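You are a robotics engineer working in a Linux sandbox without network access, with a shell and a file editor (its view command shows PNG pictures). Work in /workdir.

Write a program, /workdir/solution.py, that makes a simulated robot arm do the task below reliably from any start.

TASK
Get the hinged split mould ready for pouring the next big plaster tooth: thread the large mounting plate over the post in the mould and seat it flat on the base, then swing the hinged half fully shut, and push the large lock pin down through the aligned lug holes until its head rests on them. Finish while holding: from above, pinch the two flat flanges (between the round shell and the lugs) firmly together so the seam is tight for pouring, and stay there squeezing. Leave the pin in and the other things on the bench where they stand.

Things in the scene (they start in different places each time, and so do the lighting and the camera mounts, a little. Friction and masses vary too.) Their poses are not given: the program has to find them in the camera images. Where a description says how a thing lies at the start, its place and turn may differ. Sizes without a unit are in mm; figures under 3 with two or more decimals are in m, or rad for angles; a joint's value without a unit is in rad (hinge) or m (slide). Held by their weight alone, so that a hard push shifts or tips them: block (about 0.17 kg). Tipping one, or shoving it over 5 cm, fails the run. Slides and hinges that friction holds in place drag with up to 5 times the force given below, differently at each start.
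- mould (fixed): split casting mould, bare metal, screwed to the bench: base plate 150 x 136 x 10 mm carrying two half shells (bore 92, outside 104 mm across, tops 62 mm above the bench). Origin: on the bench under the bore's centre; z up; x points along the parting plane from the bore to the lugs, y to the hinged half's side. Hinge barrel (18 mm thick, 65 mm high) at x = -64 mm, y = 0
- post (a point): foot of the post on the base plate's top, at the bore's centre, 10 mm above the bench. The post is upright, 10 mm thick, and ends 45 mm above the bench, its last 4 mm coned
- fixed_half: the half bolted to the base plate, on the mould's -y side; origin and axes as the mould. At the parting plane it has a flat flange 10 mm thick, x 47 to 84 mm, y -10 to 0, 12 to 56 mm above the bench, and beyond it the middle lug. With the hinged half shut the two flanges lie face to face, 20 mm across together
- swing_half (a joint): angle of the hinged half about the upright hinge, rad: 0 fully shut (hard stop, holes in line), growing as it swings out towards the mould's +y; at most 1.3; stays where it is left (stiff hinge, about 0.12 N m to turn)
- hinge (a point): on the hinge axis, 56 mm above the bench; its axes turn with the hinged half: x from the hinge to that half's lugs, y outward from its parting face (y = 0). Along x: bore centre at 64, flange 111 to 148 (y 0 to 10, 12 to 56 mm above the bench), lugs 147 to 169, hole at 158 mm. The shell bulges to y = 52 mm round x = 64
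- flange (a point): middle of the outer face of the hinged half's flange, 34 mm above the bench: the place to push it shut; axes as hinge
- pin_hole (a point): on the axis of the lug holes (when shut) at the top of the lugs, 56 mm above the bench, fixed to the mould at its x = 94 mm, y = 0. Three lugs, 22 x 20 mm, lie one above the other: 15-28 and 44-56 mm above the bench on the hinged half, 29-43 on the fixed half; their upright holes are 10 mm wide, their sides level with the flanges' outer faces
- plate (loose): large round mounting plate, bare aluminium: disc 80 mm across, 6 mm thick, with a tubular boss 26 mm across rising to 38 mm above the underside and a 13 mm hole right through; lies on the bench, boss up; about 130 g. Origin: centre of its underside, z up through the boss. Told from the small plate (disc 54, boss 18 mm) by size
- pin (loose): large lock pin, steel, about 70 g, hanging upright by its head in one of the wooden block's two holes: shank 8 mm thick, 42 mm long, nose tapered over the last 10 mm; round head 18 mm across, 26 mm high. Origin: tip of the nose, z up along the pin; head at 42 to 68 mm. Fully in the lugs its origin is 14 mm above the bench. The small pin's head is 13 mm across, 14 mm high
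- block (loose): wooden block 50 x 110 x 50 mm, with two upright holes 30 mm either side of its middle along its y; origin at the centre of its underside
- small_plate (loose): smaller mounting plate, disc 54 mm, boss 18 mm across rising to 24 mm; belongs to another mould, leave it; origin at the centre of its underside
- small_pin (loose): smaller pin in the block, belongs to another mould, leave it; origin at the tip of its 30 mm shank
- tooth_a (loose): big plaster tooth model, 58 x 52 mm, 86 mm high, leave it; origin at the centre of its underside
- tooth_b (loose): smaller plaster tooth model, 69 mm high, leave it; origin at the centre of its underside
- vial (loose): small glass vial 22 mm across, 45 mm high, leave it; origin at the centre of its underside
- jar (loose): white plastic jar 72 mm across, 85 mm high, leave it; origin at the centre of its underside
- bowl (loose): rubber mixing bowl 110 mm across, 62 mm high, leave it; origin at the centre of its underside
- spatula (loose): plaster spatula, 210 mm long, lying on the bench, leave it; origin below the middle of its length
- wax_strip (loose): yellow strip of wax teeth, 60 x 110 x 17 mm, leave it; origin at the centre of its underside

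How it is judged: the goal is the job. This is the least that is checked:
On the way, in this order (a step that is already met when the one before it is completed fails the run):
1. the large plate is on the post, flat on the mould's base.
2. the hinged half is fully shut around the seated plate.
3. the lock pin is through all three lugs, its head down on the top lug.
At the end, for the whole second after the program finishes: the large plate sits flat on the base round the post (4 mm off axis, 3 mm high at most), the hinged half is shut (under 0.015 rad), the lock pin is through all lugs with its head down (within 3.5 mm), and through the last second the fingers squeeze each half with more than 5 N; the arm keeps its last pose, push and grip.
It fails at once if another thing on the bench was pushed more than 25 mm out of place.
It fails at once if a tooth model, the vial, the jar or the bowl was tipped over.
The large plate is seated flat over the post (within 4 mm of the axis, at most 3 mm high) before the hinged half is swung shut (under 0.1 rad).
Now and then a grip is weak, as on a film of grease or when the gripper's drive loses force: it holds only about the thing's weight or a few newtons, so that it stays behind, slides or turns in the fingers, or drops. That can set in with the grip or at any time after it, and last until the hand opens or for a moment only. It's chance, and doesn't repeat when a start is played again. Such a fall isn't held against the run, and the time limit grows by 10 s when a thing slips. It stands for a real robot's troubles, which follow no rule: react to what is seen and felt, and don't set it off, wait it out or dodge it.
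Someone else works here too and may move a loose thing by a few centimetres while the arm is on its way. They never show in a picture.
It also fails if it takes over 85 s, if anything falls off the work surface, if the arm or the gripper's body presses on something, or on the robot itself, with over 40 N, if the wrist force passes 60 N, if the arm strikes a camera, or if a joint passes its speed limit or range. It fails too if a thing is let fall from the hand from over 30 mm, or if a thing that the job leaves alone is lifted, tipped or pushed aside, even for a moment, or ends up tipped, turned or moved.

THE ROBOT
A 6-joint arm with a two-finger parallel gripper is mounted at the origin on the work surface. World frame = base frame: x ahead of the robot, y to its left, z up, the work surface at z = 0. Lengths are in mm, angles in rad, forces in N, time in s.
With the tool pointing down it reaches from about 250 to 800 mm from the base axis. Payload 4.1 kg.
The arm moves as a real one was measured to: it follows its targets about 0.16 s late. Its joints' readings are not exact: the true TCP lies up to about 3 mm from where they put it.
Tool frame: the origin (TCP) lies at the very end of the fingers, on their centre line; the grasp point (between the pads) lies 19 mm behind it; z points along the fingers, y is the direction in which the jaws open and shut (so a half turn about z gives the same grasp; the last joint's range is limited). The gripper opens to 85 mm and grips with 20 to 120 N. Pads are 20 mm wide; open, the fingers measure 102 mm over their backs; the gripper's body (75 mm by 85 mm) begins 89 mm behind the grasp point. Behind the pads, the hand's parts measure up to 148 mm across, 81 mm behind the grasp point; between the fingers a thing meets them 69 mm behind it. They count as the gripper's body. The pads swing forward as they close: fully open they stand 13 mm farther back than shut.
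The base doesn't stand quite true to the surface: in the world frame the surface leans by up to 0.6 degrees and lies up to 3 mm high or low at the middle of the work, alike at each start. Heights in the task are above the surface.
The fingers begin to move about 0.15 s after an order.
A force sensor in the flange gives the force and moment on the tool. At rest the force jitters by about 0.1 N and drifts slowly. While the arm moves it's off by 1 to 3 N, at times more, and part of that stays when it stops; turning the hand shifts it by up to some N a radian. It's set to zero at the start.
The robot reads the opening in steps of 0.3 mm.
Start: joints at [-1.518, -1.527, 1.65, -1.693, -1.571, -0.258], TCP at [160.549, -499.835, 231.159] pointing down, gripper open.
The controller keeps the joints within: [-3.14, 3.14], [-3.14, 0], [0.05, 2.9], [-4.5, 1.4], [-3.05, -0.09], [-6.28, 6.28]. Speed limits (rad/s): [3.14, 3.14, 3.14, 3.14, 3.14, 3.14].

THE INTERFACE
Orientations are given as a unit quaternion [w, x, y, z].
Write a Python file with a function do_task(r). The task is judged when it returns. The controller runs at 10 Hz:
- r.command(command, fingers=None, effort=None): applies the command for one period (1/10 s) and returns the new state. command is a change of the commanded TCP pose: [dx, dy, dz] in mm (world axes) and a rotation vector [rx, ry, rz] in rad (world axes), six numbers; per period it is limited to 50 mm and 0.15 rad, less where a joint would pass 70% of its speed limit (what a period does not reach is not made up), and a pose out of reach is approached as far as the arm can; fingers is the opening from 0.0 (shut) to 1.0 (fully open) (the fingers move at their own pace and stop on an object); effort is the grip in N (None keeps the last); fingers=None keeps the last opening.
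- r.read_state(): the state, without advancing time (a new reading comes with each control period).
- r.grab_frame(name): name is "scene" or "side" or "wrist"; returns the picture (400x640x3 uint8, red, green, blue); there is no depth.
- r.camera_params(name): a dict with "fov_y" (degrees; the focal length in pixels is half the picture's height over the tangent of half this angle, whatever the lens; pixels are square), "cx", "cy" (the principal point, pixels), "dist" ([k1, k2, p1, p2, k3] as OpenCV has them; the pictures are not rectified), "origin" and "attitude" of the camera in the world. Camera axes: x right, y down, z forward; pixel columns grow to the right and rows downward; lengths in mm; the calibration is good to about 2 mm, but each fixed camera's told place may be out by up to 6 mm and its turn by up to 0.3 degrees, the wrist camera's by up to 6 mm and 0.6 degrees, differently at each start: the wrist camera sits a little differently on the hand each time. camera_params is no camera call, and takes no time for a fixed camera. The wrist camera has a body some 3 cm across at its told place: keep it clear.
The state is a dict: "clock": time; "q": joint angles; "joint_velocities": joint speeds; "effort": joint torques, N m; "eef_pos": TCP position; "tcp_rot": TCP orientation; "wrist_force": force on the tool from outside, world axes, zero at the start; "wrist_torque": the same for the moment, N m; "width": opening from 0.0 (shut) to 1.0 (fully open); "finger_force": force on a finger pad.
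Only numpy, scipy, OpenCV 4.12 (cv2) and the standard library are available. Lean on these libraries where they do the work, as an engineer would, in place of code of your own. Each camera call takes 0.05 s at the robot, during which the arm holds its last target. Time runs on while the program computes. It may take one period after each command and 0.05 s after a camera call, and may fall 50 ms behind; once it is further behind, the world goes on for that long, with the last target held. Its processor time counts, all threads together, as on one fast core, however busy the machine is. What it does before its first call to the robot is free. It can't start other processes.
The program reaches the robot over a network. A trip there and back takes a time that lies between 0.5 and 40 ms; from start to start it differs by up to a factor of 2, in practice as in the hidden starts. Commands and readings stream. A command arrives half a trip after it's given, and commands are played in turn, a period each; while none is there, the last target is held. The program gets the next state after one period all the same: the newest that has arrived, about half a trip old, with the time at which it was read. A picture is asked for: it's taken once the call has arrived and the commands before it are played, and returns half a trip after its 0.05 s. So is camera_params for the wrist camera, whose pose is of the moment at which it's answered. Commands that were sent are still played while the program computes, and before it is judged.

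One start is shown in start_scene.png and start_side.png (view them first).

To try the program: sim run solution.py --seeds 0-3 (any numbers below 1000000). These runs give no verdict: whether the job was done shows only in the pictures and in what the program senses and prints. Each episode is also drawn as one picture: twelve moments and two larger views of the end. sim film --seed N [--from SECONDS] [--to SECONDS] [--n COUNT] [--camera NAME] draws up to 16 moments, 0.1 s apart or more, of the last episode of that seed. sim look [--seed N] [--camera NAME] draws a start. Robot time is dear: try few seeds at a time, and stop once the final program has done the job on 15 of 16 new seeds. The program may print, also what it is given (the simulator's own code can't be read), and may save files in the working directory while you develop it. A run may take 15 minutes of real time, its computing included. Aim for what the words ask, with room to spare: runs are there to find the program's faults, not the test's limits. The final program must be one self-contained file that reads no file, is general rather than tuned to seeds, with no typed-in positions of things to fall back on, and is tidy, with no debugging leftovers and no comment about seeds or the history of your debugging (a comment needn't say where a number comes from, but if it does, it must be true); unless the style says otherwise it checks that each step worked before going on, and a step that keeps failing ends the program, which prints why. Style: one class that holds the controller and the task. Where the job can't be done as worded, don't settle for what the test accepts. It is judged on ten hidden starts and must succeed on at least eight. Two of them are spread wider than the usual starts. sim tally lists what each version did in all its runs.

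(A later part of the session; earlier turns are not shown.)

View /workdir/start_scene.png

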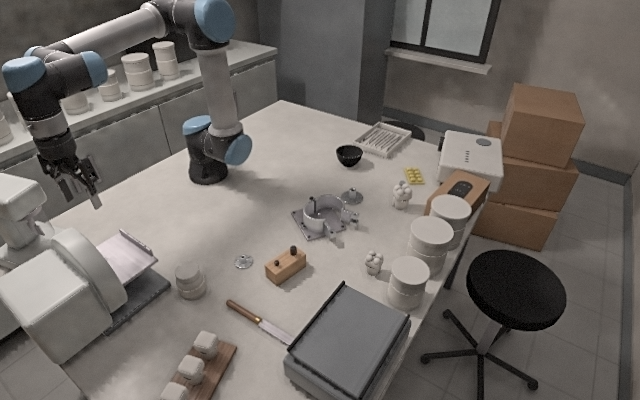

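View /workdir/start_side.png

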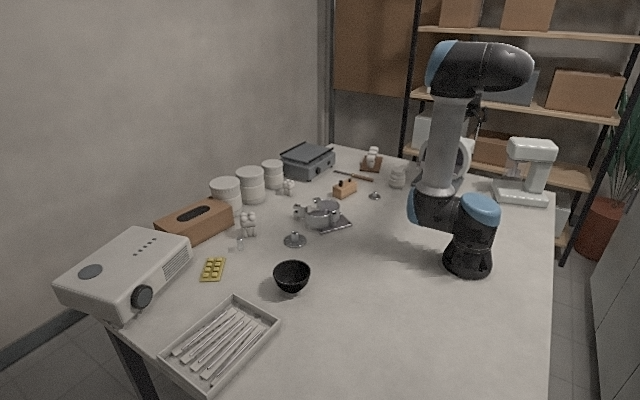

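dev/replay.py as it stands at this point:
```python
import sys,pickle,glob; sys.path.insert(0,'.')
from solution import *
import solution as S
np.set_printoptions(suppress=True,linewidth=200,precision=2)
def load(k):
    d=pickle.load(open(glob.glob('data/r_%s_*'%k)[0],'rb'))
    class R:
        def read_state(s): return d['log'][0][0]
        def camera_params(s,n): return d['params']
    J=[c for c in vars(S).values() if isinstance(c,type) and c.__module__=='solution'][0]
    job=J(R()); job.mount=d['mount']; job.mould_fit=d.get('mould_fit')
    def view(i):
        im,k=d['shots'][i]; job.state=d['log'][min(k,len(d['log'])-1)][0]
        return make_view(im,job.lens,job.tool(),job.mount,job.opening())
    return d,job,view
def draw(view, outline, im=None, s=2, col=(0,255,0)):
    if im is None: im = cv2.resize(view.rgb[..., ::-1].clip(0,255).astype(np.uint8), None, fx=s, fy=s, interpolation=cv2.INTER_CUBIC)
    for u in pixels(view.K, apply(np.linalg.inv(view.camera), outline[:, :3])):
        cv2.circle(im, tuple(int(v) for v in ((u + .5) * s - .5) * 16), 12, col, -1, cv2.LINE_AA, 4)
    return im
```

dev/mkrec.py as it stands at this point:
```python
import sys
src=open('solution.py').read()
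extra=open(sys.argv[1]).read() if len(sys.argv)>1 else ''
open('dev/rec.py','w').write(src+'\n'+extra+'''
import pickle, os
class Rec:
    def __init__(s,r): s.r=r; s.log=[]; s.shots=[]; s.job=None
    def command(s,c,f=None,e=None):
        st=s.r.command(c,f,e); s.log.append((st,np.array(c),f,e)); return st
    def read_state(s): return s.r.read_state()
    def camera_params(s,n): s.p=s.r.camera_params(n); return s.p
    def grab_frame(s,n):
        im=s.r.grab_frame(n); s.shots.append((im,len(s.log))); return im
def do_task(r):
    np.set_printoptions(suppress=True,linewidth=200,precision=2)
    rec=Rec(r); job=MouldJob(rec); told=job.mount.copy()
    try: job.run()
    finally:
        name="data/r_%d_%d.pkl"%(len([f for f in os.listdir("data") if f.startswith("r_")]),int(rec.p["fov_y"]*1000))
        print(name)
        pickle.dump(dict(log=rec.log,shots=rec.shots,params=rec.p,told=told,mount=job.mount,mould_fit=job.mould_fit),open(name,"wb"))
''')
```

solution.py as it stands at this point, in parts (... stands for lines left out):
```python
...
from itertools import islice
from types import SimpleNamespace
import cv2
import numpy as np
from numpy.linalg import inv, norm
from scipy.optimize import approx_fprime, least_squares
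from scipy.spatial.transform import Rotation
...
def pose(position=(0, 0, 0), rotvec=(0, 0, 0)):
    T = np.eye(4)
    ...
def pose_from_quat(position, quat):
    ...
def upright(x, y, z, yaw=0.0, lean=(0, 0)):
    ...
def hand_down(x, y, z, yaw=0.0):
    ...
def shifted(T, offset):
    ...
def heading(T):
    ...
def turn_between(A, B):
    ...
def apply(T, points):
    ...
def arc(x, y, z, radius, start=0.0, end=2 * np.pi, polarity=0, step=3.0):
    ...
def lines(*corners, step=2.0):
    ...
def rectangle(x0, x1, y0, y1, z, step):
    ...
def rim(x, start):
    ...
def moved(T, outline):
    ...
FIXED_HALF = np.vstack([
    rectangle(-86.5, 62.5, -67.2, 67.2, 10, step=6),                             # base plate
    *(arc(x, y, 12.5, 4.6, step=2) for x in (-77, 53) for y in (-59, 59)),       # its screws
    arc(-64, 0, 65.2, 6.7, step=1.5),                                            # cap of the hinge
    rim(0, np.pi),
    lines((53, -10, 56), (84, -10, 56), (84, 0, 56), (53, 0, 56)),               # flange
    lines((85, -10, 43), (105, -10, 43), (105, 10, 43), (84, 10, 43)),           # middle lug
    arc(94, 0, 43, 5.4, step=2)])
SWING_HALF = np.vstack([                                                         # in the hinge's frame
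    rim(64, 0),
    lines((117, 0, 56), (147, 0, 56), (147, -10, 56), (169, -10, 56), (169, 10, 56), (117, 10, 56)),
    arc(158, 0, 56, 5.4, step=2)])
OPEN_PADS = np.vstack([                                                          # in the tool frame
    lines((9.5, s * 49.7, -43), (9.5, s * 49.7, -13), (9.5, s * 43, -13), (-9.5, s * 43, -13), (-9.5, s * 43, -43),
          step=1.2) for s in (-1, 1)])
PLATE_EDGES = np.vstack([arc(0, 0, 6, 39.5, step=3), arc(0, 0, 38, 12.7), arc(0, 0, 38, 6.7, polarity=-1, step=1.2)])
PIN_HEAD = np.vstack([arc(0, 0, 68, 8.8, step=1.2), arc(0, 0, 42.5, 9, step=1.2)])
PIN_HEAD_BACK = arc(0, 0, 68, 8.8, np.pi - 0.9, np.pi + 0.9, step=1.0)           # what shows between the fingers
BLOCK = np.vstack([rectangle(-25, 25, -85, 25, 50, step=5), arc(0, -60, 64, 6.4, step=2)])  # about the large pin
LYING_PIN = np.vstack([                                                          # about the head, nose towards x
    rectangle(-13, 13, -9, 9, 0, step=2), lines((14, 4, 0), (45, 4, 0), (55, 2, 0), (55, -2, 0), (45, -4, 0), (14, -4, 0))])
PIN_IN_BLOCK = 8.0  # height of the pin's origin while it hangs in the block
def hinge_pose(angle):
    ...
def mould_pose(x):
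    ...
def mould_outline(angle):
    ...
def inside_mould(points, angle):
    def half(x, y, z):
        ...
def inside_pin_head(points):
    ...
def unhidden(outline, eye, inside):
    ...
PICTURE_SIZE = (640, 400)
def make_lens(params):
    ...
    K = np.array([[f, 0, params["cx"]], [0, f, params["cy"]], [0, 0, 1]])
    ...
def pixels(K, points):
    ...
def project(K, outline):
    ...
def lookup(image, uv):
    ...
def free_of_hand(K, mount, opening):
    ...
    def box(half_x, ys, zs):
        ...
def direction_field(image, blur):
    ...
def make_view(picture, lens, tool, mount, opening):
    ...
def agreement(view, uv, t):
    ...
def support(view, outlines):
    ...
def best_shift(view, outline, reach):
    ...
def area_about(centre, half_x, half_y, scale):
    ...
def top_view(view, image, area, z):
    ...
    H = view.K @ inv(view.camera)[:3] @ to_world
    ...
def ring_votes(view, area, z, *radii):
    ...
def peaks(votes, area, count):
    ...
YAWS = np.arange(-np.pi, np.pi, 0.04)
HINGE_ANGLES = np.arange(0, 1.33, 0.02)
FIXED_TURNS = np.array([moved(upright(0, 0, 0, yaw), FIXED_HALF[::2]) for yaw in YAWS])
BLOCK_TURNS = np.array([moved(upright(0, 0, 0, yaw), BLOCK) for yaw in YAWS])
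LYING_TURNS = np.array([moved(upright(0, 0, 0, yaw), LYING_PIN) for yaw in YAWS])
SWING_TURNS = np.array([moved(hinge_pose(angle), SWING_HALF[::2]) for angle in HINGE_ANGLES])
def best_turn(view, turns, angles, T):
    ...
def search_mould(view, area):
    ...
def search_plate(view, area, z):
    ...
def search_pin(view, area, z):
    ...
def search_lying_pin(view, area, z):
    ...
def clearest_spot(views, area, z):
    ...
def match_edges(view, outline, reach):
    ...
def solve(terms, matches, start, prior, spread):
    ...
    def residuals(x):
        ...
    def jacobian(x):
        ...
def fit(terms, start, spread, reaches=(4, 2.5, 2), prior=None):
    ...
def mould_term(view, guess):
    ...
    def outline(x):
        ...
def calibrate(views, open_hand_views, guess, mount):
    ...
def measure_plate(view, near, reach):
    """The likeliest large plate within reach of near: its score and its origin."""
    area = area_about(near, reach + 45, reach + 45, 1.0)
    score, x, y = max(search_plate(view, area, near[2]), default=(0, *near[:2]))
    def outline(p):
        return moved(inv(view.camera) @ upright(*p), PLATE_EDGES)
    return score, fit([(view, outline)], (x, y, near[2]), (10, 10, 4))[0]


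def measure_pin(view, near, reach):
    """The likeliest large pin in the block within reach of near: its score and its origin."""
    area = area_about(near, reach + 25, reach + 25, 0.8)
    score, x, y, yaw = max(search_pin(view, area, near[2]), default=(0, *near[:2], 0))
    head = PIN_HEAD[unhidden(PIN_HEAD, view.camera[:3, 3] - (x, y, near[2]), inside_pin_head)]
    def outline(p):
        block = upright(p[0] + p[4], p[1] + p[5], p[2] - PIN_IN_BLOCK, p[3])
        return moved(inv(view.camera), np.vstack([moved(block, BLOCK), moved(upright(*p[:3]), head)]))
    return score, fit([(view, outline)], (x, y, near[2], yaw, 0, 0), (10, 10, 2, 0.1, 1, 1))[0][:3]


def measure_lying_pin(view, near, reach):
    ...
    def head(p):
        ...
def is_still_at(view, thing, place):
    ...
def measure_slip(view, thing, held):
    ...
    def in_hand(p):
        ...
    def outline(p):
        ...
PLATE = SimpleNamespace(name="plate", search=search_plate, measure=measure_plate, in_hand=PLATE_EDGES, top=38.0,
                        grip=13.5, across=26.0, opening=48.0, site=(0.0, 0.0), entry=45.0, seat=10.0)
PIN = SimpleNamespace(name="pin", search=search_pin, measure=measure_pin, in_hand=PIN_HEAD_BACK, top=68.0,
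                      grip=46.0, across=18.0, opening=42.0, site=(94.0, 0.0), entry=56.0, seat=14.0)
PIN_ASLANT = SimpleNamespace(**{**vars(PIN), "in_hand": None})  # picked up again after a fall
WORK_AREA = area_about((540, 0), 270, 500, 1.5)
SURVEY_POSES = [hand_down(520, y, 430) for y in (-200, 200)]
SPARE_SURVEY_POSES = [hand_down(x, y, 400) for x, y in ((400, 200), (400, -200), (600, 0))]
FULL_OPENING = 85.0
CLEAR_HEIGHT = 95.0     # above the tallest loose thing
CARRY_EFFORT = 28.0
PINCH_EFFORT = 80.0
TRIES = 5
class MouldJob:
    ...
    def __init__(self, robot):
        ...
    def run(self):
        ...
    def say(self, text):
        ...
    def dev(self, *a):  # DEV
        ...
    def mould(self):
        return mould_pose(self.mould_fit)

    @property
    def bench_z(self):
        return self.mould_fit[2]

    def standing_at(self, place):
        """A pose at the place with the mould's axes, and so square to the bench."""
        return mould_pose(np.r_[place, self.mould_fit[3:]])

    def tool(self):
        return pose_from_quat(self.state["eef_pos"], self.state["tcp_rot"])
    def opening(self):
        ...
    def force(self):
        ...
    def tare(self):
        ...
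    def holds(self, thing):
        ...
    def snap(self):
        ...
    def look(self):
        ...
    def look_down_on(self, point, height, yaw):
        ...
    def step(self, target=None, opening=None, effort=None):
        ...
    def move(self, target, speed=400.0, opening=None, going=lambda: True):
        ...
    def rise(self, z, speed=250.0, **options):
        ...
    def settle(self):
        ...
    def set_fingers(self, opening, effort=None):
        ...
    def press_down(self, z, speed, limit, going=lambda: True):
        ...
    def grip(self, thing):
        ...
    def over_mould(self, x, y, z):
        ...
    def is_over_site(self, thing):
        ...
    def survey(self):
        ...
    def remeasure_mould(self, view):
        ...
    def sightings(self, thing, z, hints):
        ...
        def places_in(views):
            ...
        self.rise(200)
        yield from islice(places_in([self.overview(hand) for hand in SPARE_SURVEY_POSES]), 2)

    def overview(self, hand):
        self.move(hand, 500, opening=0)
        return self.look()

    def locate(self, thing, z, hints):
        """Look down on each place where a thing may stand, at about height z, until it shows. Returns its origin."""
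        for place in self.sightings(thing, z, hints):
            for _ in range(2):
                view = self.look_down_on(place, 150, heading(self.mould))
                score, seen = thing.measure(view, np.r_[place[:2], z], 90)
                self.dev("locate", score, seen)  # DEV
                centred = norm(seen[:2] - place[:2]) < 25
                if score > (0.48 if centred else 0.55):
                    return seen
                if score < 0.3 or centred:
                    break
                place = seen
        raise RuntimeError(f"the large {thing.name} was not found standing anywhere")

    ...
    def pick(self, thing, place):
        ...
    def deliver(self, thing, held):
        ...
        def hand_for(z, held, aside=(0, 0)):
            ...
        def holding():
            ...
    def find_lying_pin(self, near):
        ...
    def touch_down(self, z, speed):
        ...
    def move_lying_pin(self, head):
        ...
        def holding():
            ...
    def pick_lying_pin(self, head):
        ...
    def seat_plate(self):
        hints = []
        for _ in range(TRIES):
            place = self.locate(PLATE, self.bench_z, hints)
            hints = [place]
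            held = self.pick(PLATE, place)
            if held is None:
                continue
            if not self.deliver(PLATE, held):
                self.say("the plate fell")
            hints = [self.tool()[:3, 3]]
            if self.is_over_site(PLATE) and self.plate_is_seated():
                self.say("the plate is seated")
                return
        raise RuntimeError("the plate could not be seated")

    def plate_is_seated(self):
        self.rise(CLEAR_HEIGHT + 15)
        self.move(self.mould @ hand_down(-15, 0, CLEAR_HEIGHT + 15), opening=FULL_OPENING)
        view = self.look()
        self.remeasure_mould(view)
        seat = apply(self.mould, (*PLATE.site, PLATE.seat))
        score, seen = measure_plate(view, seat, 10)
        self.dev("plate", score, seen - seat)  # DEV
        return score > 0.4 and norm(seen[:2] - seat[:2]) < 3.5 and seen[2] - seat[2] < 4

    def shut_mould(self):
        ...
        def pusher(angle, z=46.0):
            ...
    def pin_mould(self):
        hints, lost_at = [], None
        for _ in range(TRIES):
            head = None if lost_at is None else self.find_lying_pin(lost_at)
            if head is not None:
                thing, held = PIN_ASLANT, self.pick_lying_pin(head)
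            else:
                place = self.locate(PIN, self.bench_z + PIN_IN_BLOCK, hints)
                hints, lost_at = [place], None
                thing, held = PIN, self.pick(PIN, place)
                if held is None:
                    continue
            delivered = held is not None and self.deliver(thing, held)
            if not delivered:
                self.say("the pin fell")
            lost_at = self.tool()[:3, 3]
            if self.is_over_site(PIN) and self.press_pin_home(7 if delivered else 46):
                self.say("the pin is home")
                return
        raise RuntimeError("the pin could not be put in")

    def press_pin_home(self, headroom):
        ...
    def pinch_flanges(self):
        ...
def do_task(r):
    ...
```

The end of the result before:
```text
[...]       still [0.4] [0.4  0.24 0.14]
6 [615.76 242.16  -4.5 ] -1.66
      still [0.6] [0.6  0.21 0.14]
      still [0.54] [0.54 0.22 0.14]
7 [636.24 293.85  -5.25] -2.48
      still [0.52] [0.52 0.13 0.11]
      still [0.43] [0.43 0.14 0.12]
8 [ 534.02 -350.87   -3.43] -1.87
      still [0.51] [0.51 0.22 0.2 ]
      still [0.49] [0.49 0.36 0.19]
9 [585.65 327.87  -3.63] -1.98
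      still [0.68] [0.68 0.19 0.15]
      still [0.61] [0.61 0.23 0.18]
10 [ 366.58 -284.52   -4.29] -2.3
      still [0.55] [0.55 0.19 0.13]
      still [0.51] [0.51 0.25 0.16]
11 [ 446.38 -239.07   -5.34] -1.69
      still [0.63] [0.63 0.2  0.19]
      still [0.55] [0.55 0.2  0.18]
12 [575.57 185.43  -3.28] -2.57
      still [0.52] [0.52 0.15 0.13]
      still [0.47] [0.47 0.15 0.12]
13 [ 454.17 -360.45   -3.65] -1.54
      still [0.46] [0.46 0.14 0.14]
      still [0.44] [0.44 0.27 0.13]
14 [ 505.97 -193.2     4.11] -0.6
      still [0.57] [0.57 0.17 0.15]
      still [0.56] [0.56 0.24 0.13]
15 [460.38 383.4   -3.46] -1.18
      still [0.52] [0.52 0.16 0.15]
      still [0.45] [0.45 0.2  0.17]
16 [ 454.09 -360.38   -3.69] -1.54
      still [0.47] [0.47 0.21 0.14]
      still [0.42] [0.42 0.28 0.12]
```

```bash
cd /workdir; cat > dev/t12.py <<'E'
import sys; sys.path.insert(0,'dev')
from replay import *
for k in range(5,17):
    d,job,view=load(k); L=[l[0] for l in d['log']]; M=job.mould
    out=[]
    for w0,w1,seat,h in ((21,26,10,0),(12.5,17,14,8)):
        g=[i for i,s in enumerate(L) if w0<85*s['width']<w1 and 20<s['finger_force']<45]
        segs=np.split(g,np.nonzero(np.diff(g)>3)[0]+1); seg=max(segs,key=len)
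        p0=L[seg[0]-3]['eef_pos']; 
        f=np.array([L[i]['wrist_force'][2] for i in seg]); base=np.median(f[-20:-6]); c=[i for i,a in zip(seg[-8:],f[-8:]) if a>base+2]
        if not c or (seat==14 and k>=12): continue
        p1=L[c[0]]['eef_pos']; site=apply(M,(0 if seat==10 else 94,0,seat))[2]
        true=p0[2]-(p1[2]-site)-h
        uv=apply(inv(M),p0); plane=apply(M,(uv[0],uv[1],0))[2]
        out.append('(%4.0f,%4.0f) felt %5.1f plane %5.1f'%(p0[0],p0[1],true,plane))
    print(k,job.mould_fit[:3],(job.mould_fit[4:6]*1000).round(1),*out)
E
python3 dev/t12.py
```

```text
5 [496.07  57.63  -0.16] [0.  7.3] ( 491,-287) felt  -1.7 plane  -0.1 ( 621,-147) felt  -2.0 plane  -1.1
6 [531.1  -11.7   -1.66] [-3.1 11.4] ( 616, 241) felt  -1.9 plane  -3.4 ( 691,-173) felt  -4.3 plane  -3.0
7 [ 616.24 -101.93   -2.48] [3.9 5.2] ( 636, 294) felt  -1.5 plane  -1.0 ( 630,-265) felt  -9.5 plane  -3.2
8 [613.14  31.18  -1.87] [ 2.  11.5] ( 533,-350) felt  -2.8 plane  -1.7 ( 599,-177) felt  -2.7 plane  -2.1
9 [608.93 -50.85  -1.98] [-0.6  7.7] ( 585, 328) felt  -0.7 plane  -2.0 ( 638,-197) felt  -2.6 plane  -2.1
10 [621.64  48.7   -2.3 ] [ 2.7 15.7] ( 366,-284) felt  -1.3 plane   0.8 ( 577,-178) felt  -3.3 plane  -2.2
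11 [609.14   7.18  -1.69] [5.8 3.2] ( 446,-239) felt  -1.3 plane  -2.6 ( 631,-326) felt  -2.7 plane  -3.7
12 [ 592.75 -122.8    -2.57] [3.7 2.1] ( 579,  45) felt  -2.1 plane  -1.9
13 [535.02  86.87  -1.54] [ 7.6 11.2] ( 486,-191) felt  -2.3 plane  -3.1
14 [492.57 -24.29  -0.6 ] [ 1.3 16.5] ( 506,-194) felt  -1.6 plane  -1.0
15 [522.81  17.62  -1.18] [ 2.2 12.6] ( 461, 383) felt  -0.0 plane   0.4
16 [534.97  86.98  -1.54] [ 8.2 11.5] ( 454,-361) felt  -2.7 plane  -4.3
```

```bash
cd /workdir; python3 - <<'E'
s=open('solution.py').read()
def rep(a,b):
    global s
    assert s.count(a)==1,(s.count(a),a)
    s=s.replace(a,b)
def between(a,b,new):
    global s
    i=s.index(a);j=s.index(b,i); s=s[:i]+new+s[j:]
rep('(10, 10, 4))[0]','(10, 10, 0.2))[0]')
rep('(10, 10, 2, 0.1, 1, 1)','(10, 10, 0.7, 0.1, 1, 1)')
rep('''    def standing_at(self''','''    def floor_under(self, place):
        """Height of the bench, from the mould's height and lean; inside the bore, that of the base plate."""
        x, y, _ = apply(inv(self.mould), (place[0], place[1], 0))
        return apply(self.mould, (x, y, PLATE.seat if np.hypot(x, y) < 46 else 0))[2]

    def standing_at(self''')
rep('''    def locate(self, thing, z, hints):
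        """Look down on each place where a thing may stand, at about height z, until it shows. Returns its origin."""
        for place in self.sightings(thing, z, hints):''','''    def locate(self, thing, height, hints):
        """Look down on each place where a thing may stand, its origin at this height, until it shows there."""
        for place in self.sightings(thing, self.bench_z + height, hints):''')
rep('np.r_[place[:2], z], 90)','np.r_[place[:2], self.floor_under(place) + height], 90)')
rep('''                centred = norm(seen[:2] - place[:2]) < 25
                if score > (0.48 if centred else 0.55):
                    return seen
''','''                centred = norm(seen[:2] - place[:2]) < 40 and abs(self.floor_under(seen) - self.floor_under(place)) < 2
                if score > 0.5 and centred:
                    return seen
''')
rep('self.locate(PLATE, self.bench_z, hints)','self.locate(PLATE, 0, hints)')
rep('self.locate(PIN, self.bench_z + PIN_IN_BLOCK, hints)','self.locate(PIN, PIN_IN_BLOCK, hints)')
rep('return score > 0.4 and norm(seen[:2] - seat[:2]) < 3.5 and seen[2] - seat[2] < 4','return score > 0.5 and norm(seen - seat) < 3.5')
rep('grip=13.5','grip=13.0')
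open('solution.py','w').write(s)
E
python3 dev/mkrec.py dev/inj1.py; time sim run dev/rec.py --seeds 14,21,22,23
```

```text
seed 14: ran (71.76 s, 0.55 s of it while the program computed)
  peaks (forces smoothed over 0.04 s; joint_speed as a share of its limit): {'wrist_N': 52.19, 'joint_speed': 0.58}
  printed:
      8.2    calibrated 0.496 [492.71 -24.36  -1.62   0.2    0.     0.02   0.88] [-2.3  -3.25  0.49] [-0.28  0.27 -0.04] 0.611
      8.2    sighting 0.756 505.5 -194.0
     10.1    locate 0.641 [ 506.04 -194.05   -2.04]
          still [0.49] [0.49 0.18 0.14]
          still [0.44] [0.44 0.13 0.12]
     13.4    grip 25.698 28.757
          slip plate 0.41 [-0.97 -0.  ] 0.33
          slip plate 0.5 [-0.18  0.  ] 0.41
     20.4    seated [ 1.24 -0.2   0.41] [-3.94  0.41 16.51]
     22.2    mould [0.19 0.18 1.22] 0.889 0.501
     22.2    plate 0.731 [ 0.81 -0.53 -0.01]
     22.2 s  the plate is seated
     26.8    shut -0.013 [-3.79  6.68  3.37]
     28.2    mould [-0.39 -0.12 -0.25] -0.001 0.518
     28.2 s  the mould is shut
     28.2    sighting 0.577 667.5 -198.5
     30.0    locate 0.52 [ 644.81 -143.96    4.85]
     31.0    locate 0.568 [ 644.94 -144.      5.15]
          still [0.48] [0.48 0.21 0.24 0.23]
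          still [0.36] [0.19 0.36 0.13 0.1 ]
     33.9    grip 17.666 30.166
          slip pin 0.75 [-1.38 -0.  ] 0.78
     35.9    INJECTED DROP 0.266 [613.2  -66.76 138.9 ]
     35.9 s  the pin fell
     37.5    lying? 0.404 570.195 -39.762
     39.2    lying 0.429 [572.08 -40.17   8.36] -1.181
     45.8    touch [572.55 -40.18   8.73] [-20.52   6.45  49.4 ]
     46.4    grip 15.8 28.531
     52.4    touch [ 380.22 -260.48   11.54] [-4.65  3.73 26.68]
     54.4    touch [ 379.7  -259.87   -0.75] [-10.63  12.19  34.4 ]
     55.0    laid 0.408 [-2.03 -0.23  0.  ] -0.006
     57.0    grip 17.052 29.732
     64.5    seated [ 1.19 -0.08  3.37] [-5.3  -0.3  10.65]
     67.2    head 83.548 [-3.22  0.7  13.1 ]
     67.5 s  the pin is home
     70.5    pinch 20.275 [0.79 0.18 1.07]
     70.5 s  pinching the flanges with 80 N
    data/r_24_57432.pkl
seed 21: ran (81.04 s, 0.58 s of it while the program computed)
  peaks (forces smoothed over 0.04 s; joint_speed as a share of its limit): {'wrist_N': 49.74, 'joint_speed': 0.66}
  printed:
      8.3    calibrated 0.537 [480.69 -75.63  -1.38  -0.55   0.     0.01   0.88] [0.43 1.24 2.28] [-0.18 -0.34 -0.06] 0.639
      8.3    sighting 0.721 480.0 217.0
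     10.5    locate 0.794 [479.17 217.69  -1.4 ]
          still [0.58] [0.58 0.2  0.11]
          still [0.55] [0.55 0.24 0.16]
     13.6    grip 25.994 28.827
          slip plate 0.44 [-0.87 -0.04] 0.33
          slip plate 0.5 [-0.94 -0.02] 0.43
     21.4    seated [ 1.08 -0.25 -0.96] [-3.57  1.74 17.04]
     23.2    mould [-0.13  0.05  0.18] 0.886 0.616
     23.2    plate 0.838 [ 0.51  0.44 -0.15]
     23.2 s  the plate is seated
     27.7    shut -0.018 [ 5.08  6.82 -3.06]
     29.1    mould [-0.05  0.42  0.51] -0.008 0.584
     29.1 s  the mould is shut
     29.1    sighting 0.657 661.5 -200.0
     30.8    locate 0.64 [ 661.32 -200.06    4.89]
          still [0.51] [0.51 0.33 0.23 0.15]
          still [0.43] [0.43 0.22 0.13 0.13]
     33.6    grip 17.659 30.074
          slip pin 0.72 [-0.95 -0.  ] 0.78
     35.6    INJECTED DROP 0.618 [ 577.7  -135.11  139.48]
     35.6 s  the pin fell
     41.3    head 79.578 [ 0.32 -0.26  0.11]
     43.6    lying? 0.544 497.37 -278.777
     45.5    lying 0.596 [ 495.05 -279.11    8.31] 2.208
     53.8    touch [ 495.15 -279.24   -1.4 ] [-12.65  11.09  31.67]
     54.4    grip 17.336 29.643
     58.4    touch [ 261.44 -249.27    2.82] [-4.89  5.6  36.82]
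     59.4    touch [ 260.94 -248.25    0.47] [-10.59  20.03  50.04]
     60.0    laid 0.324 [-1.96  0.38  0.  ] 0.093
     61.9    grip 17.329 29.554
     66.8 s  the pin caught on its way in
     66.8    caught [ 0.72 -0.42  2.17] [-0.64 -0.56  8.81]
     67.9 s  the pin caught on its way in
     67.9    caught [ 3.31 -1.99  2.22] [ 0.29  0.22 10.23]
     69.0 s  the pin caught on its way in
     69.0    caught [-1.79  1.11  2.32] [-0.5  -0.41 10.1 ]
     70.1 s  the pin caught on its way in
     70.1    caught [2.34 2.07 2.37] [-0.95 -0.06 10.69]
     73.7    seated [-0.51 -2.92  3.56] [-2.94  0.86 10.46]
     76.5    head 82.88 [-2.76  1.46 16.09]
     76.7 s  the pin is home
     79.7    pinch 20.275 [-0.41 -3.09 -0.01]
     79.7 s  pinching the flanges with 80 N
    data/r_26_57432.pkl
seed 22: ran (70.5 s, 0.72 s of it while the program computed)
  peaks (forces smoothed over 0.04 s; joint_speed as a share of its limit): {'wrist_N': 32.8, 'joint_speed': 0.54}
  printed:
      8.2    calibrated 0.601 [566.09   5.84  -2.21   0.42  -0.01   0.01   0.78] [-0.65 -2.31 -2.03] [-0.37 -0.09  0.18] 0.642
      8.2    sighting 0.634 454.5 -207.5
     10.4    locate 0.714 [ 455.07 -205.04    0.08]
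          still [0.55] [0.55 0.19 0.15]
          still [0.53] [0.53 0.23 0.16]
     13.7    grip 26.322 29.329
          slip plate 0.43 [ 2.61 -0.02] 0.38
          slip plate 0.53 [ 2.92 -0.01] 0.4
     21.1    seated [ 0.9   0.18 -0.86] [-2.35 -0.08 15.02]
     22.9    mould [-0.32 -0.14  0.01] 0.782 0.582
     22.9    plate 0.842 [0.93 0.08 0.04]
     22.9 s  the plate is seated
     27.2    shut -0.018 [-4.47  5.02  2.02]
     28.6    mould [-0.16  0.02  0.22] -0.001 0.541
     28.6 s  the mould is shut
     28.6    sighting 0.463 681.0 -86.0
     30.1    locate 0.622 [680.82 -87.38   5.8 ]
          still [0.38] [0.38 0.15 0.12 0.08]
          still [0.31] [0.31 0.11 0.15 0.09]
     33.0    grip 17.656 30.031
          slip pin 0.73 [ 0.07 -0.  ] 0.78
     34.9    INJECTED DROP 0.428 [662.52  -0.03 138.06]
     34.9 s  the pin fell
     36.6    lying? 0.59 713.69 22.468
     38.2    lying 0.654 [713.62  23.18   7.02] -1.737
     46.0    touch [713.96  23.13  -2.21] [-11.09   0.59  22.62]
     46.6    grip 17.344 29.743
     52.1    touch [ 342.78 -277.73    1.99] [-3.22  3.74 29.99]
     53.1    touch [ 342.16 -276.82   -0.44] [-10.58  12.24  32.7 ]
     53.8    laid 0.318 [-3.77  0.68  0.  ] 0.173
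     55.7    grip 17.81 28.216
     63.3    seated [0.93 0.59 6.76] [-8.29 -0.07 15.67]
     66.0    head 83.846 [-2.5   0.62 14.06]
     66.2 s  the pin is home
     69.2    pinch 20.275 [ 0.3  -2.16  1.94]
     69.2 s  pinching the flanges with 81 N
    data/r_25_57432.pkl
seed 23: stopped at 53.03 s: the force at the wrist passed 60 N (53.03 s, 0.66 s of it while the program computed)
  peaks (forces smoothed over 0.04 s; joint_speed as a share of its limit): {'wrist_N': 60.56, 'joint_speed': 0.46}; upsets: ['plate was moved 27 mm at 9.1 s']
  printed:
      8.0    calibrated 0.583 [476.32  72.22  -0.83  -0.31  -0.     0.02   0.89] [-0.52 -1.85  4.43] [ 0.22 -0.15 -0.27] 0.686
      8.0    sighting 0.712 433.5 -183.5
     10.3    locate 0.856 [ 455.05 -164.94    0.54]
          still [0.6] [0.6  0.21 0.13]
          still [0.58] [0.58 0.27 0.19]
     13.6    grip 25.994 28.833
          slip plate 0.5 [ 0.56 -0.05] 0.38
          slip plate 0.56 [ 1.63 -0.01] 0.4
     20.5    seated [1.02 0.09 2.18] [-2.23  0.08 12.3 ]
     22.4    mould [-0.35  0.09  0.11] 0.897 0.594
     22.4    plate 0.875 [0.47 0.27 0.02]
     22.4 s  the plate is seated
     27.0    shut -0.018 [ 3.58  9.63 -2.69]
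     28.5    mould [0.09 0.16 0.49] -0.006 0.575
     28.5 s  the mould is shut
     28.5    sighting 0.546 654.0 -276.5
     30.9    locate 0.664 [ 652.61 -275.36    5.34]
          still [0.61] [0.61 0.17 0.14 0.2 ]
          still [0.62] [0.62 0.17 0.28 0.14]
     33.7    grip 17.66 30.085
          slip pin 0.64 [-1.77  0.  ] 0.73
     35.9    INJECTED DROP 0.291 [ 620.01 -148.7   139.35]
     35.9 s  the pin fell
     37.6    lying? 0.629 601.012 -94.698
     39.3    lying 0.618 [596.8  -91.08   8.77] -1.294
     46.7    touch [597.22 -91.12  -1.67] [-16.97   6.93  40.01]
     47.3    grip 17.609 29.4
     52.0    touch [271.93 237.73   4.91] [-6.47 -4.17 35.96]
    data/r_23_57432.pkl
seed 14 drawn, picture: /workdir/pics/film_35_14.png
seed 21 drawn, picture: /workdir/pics/film_35_21.png
seed 22 drawn, picture: /workdir/pics/film_35_22.png
seed 23 drawn, picture: /workdir/pics/film_35_23.png
4 run

real	4m7.813s
user	0m0.044s
sys	0m0.014s
```

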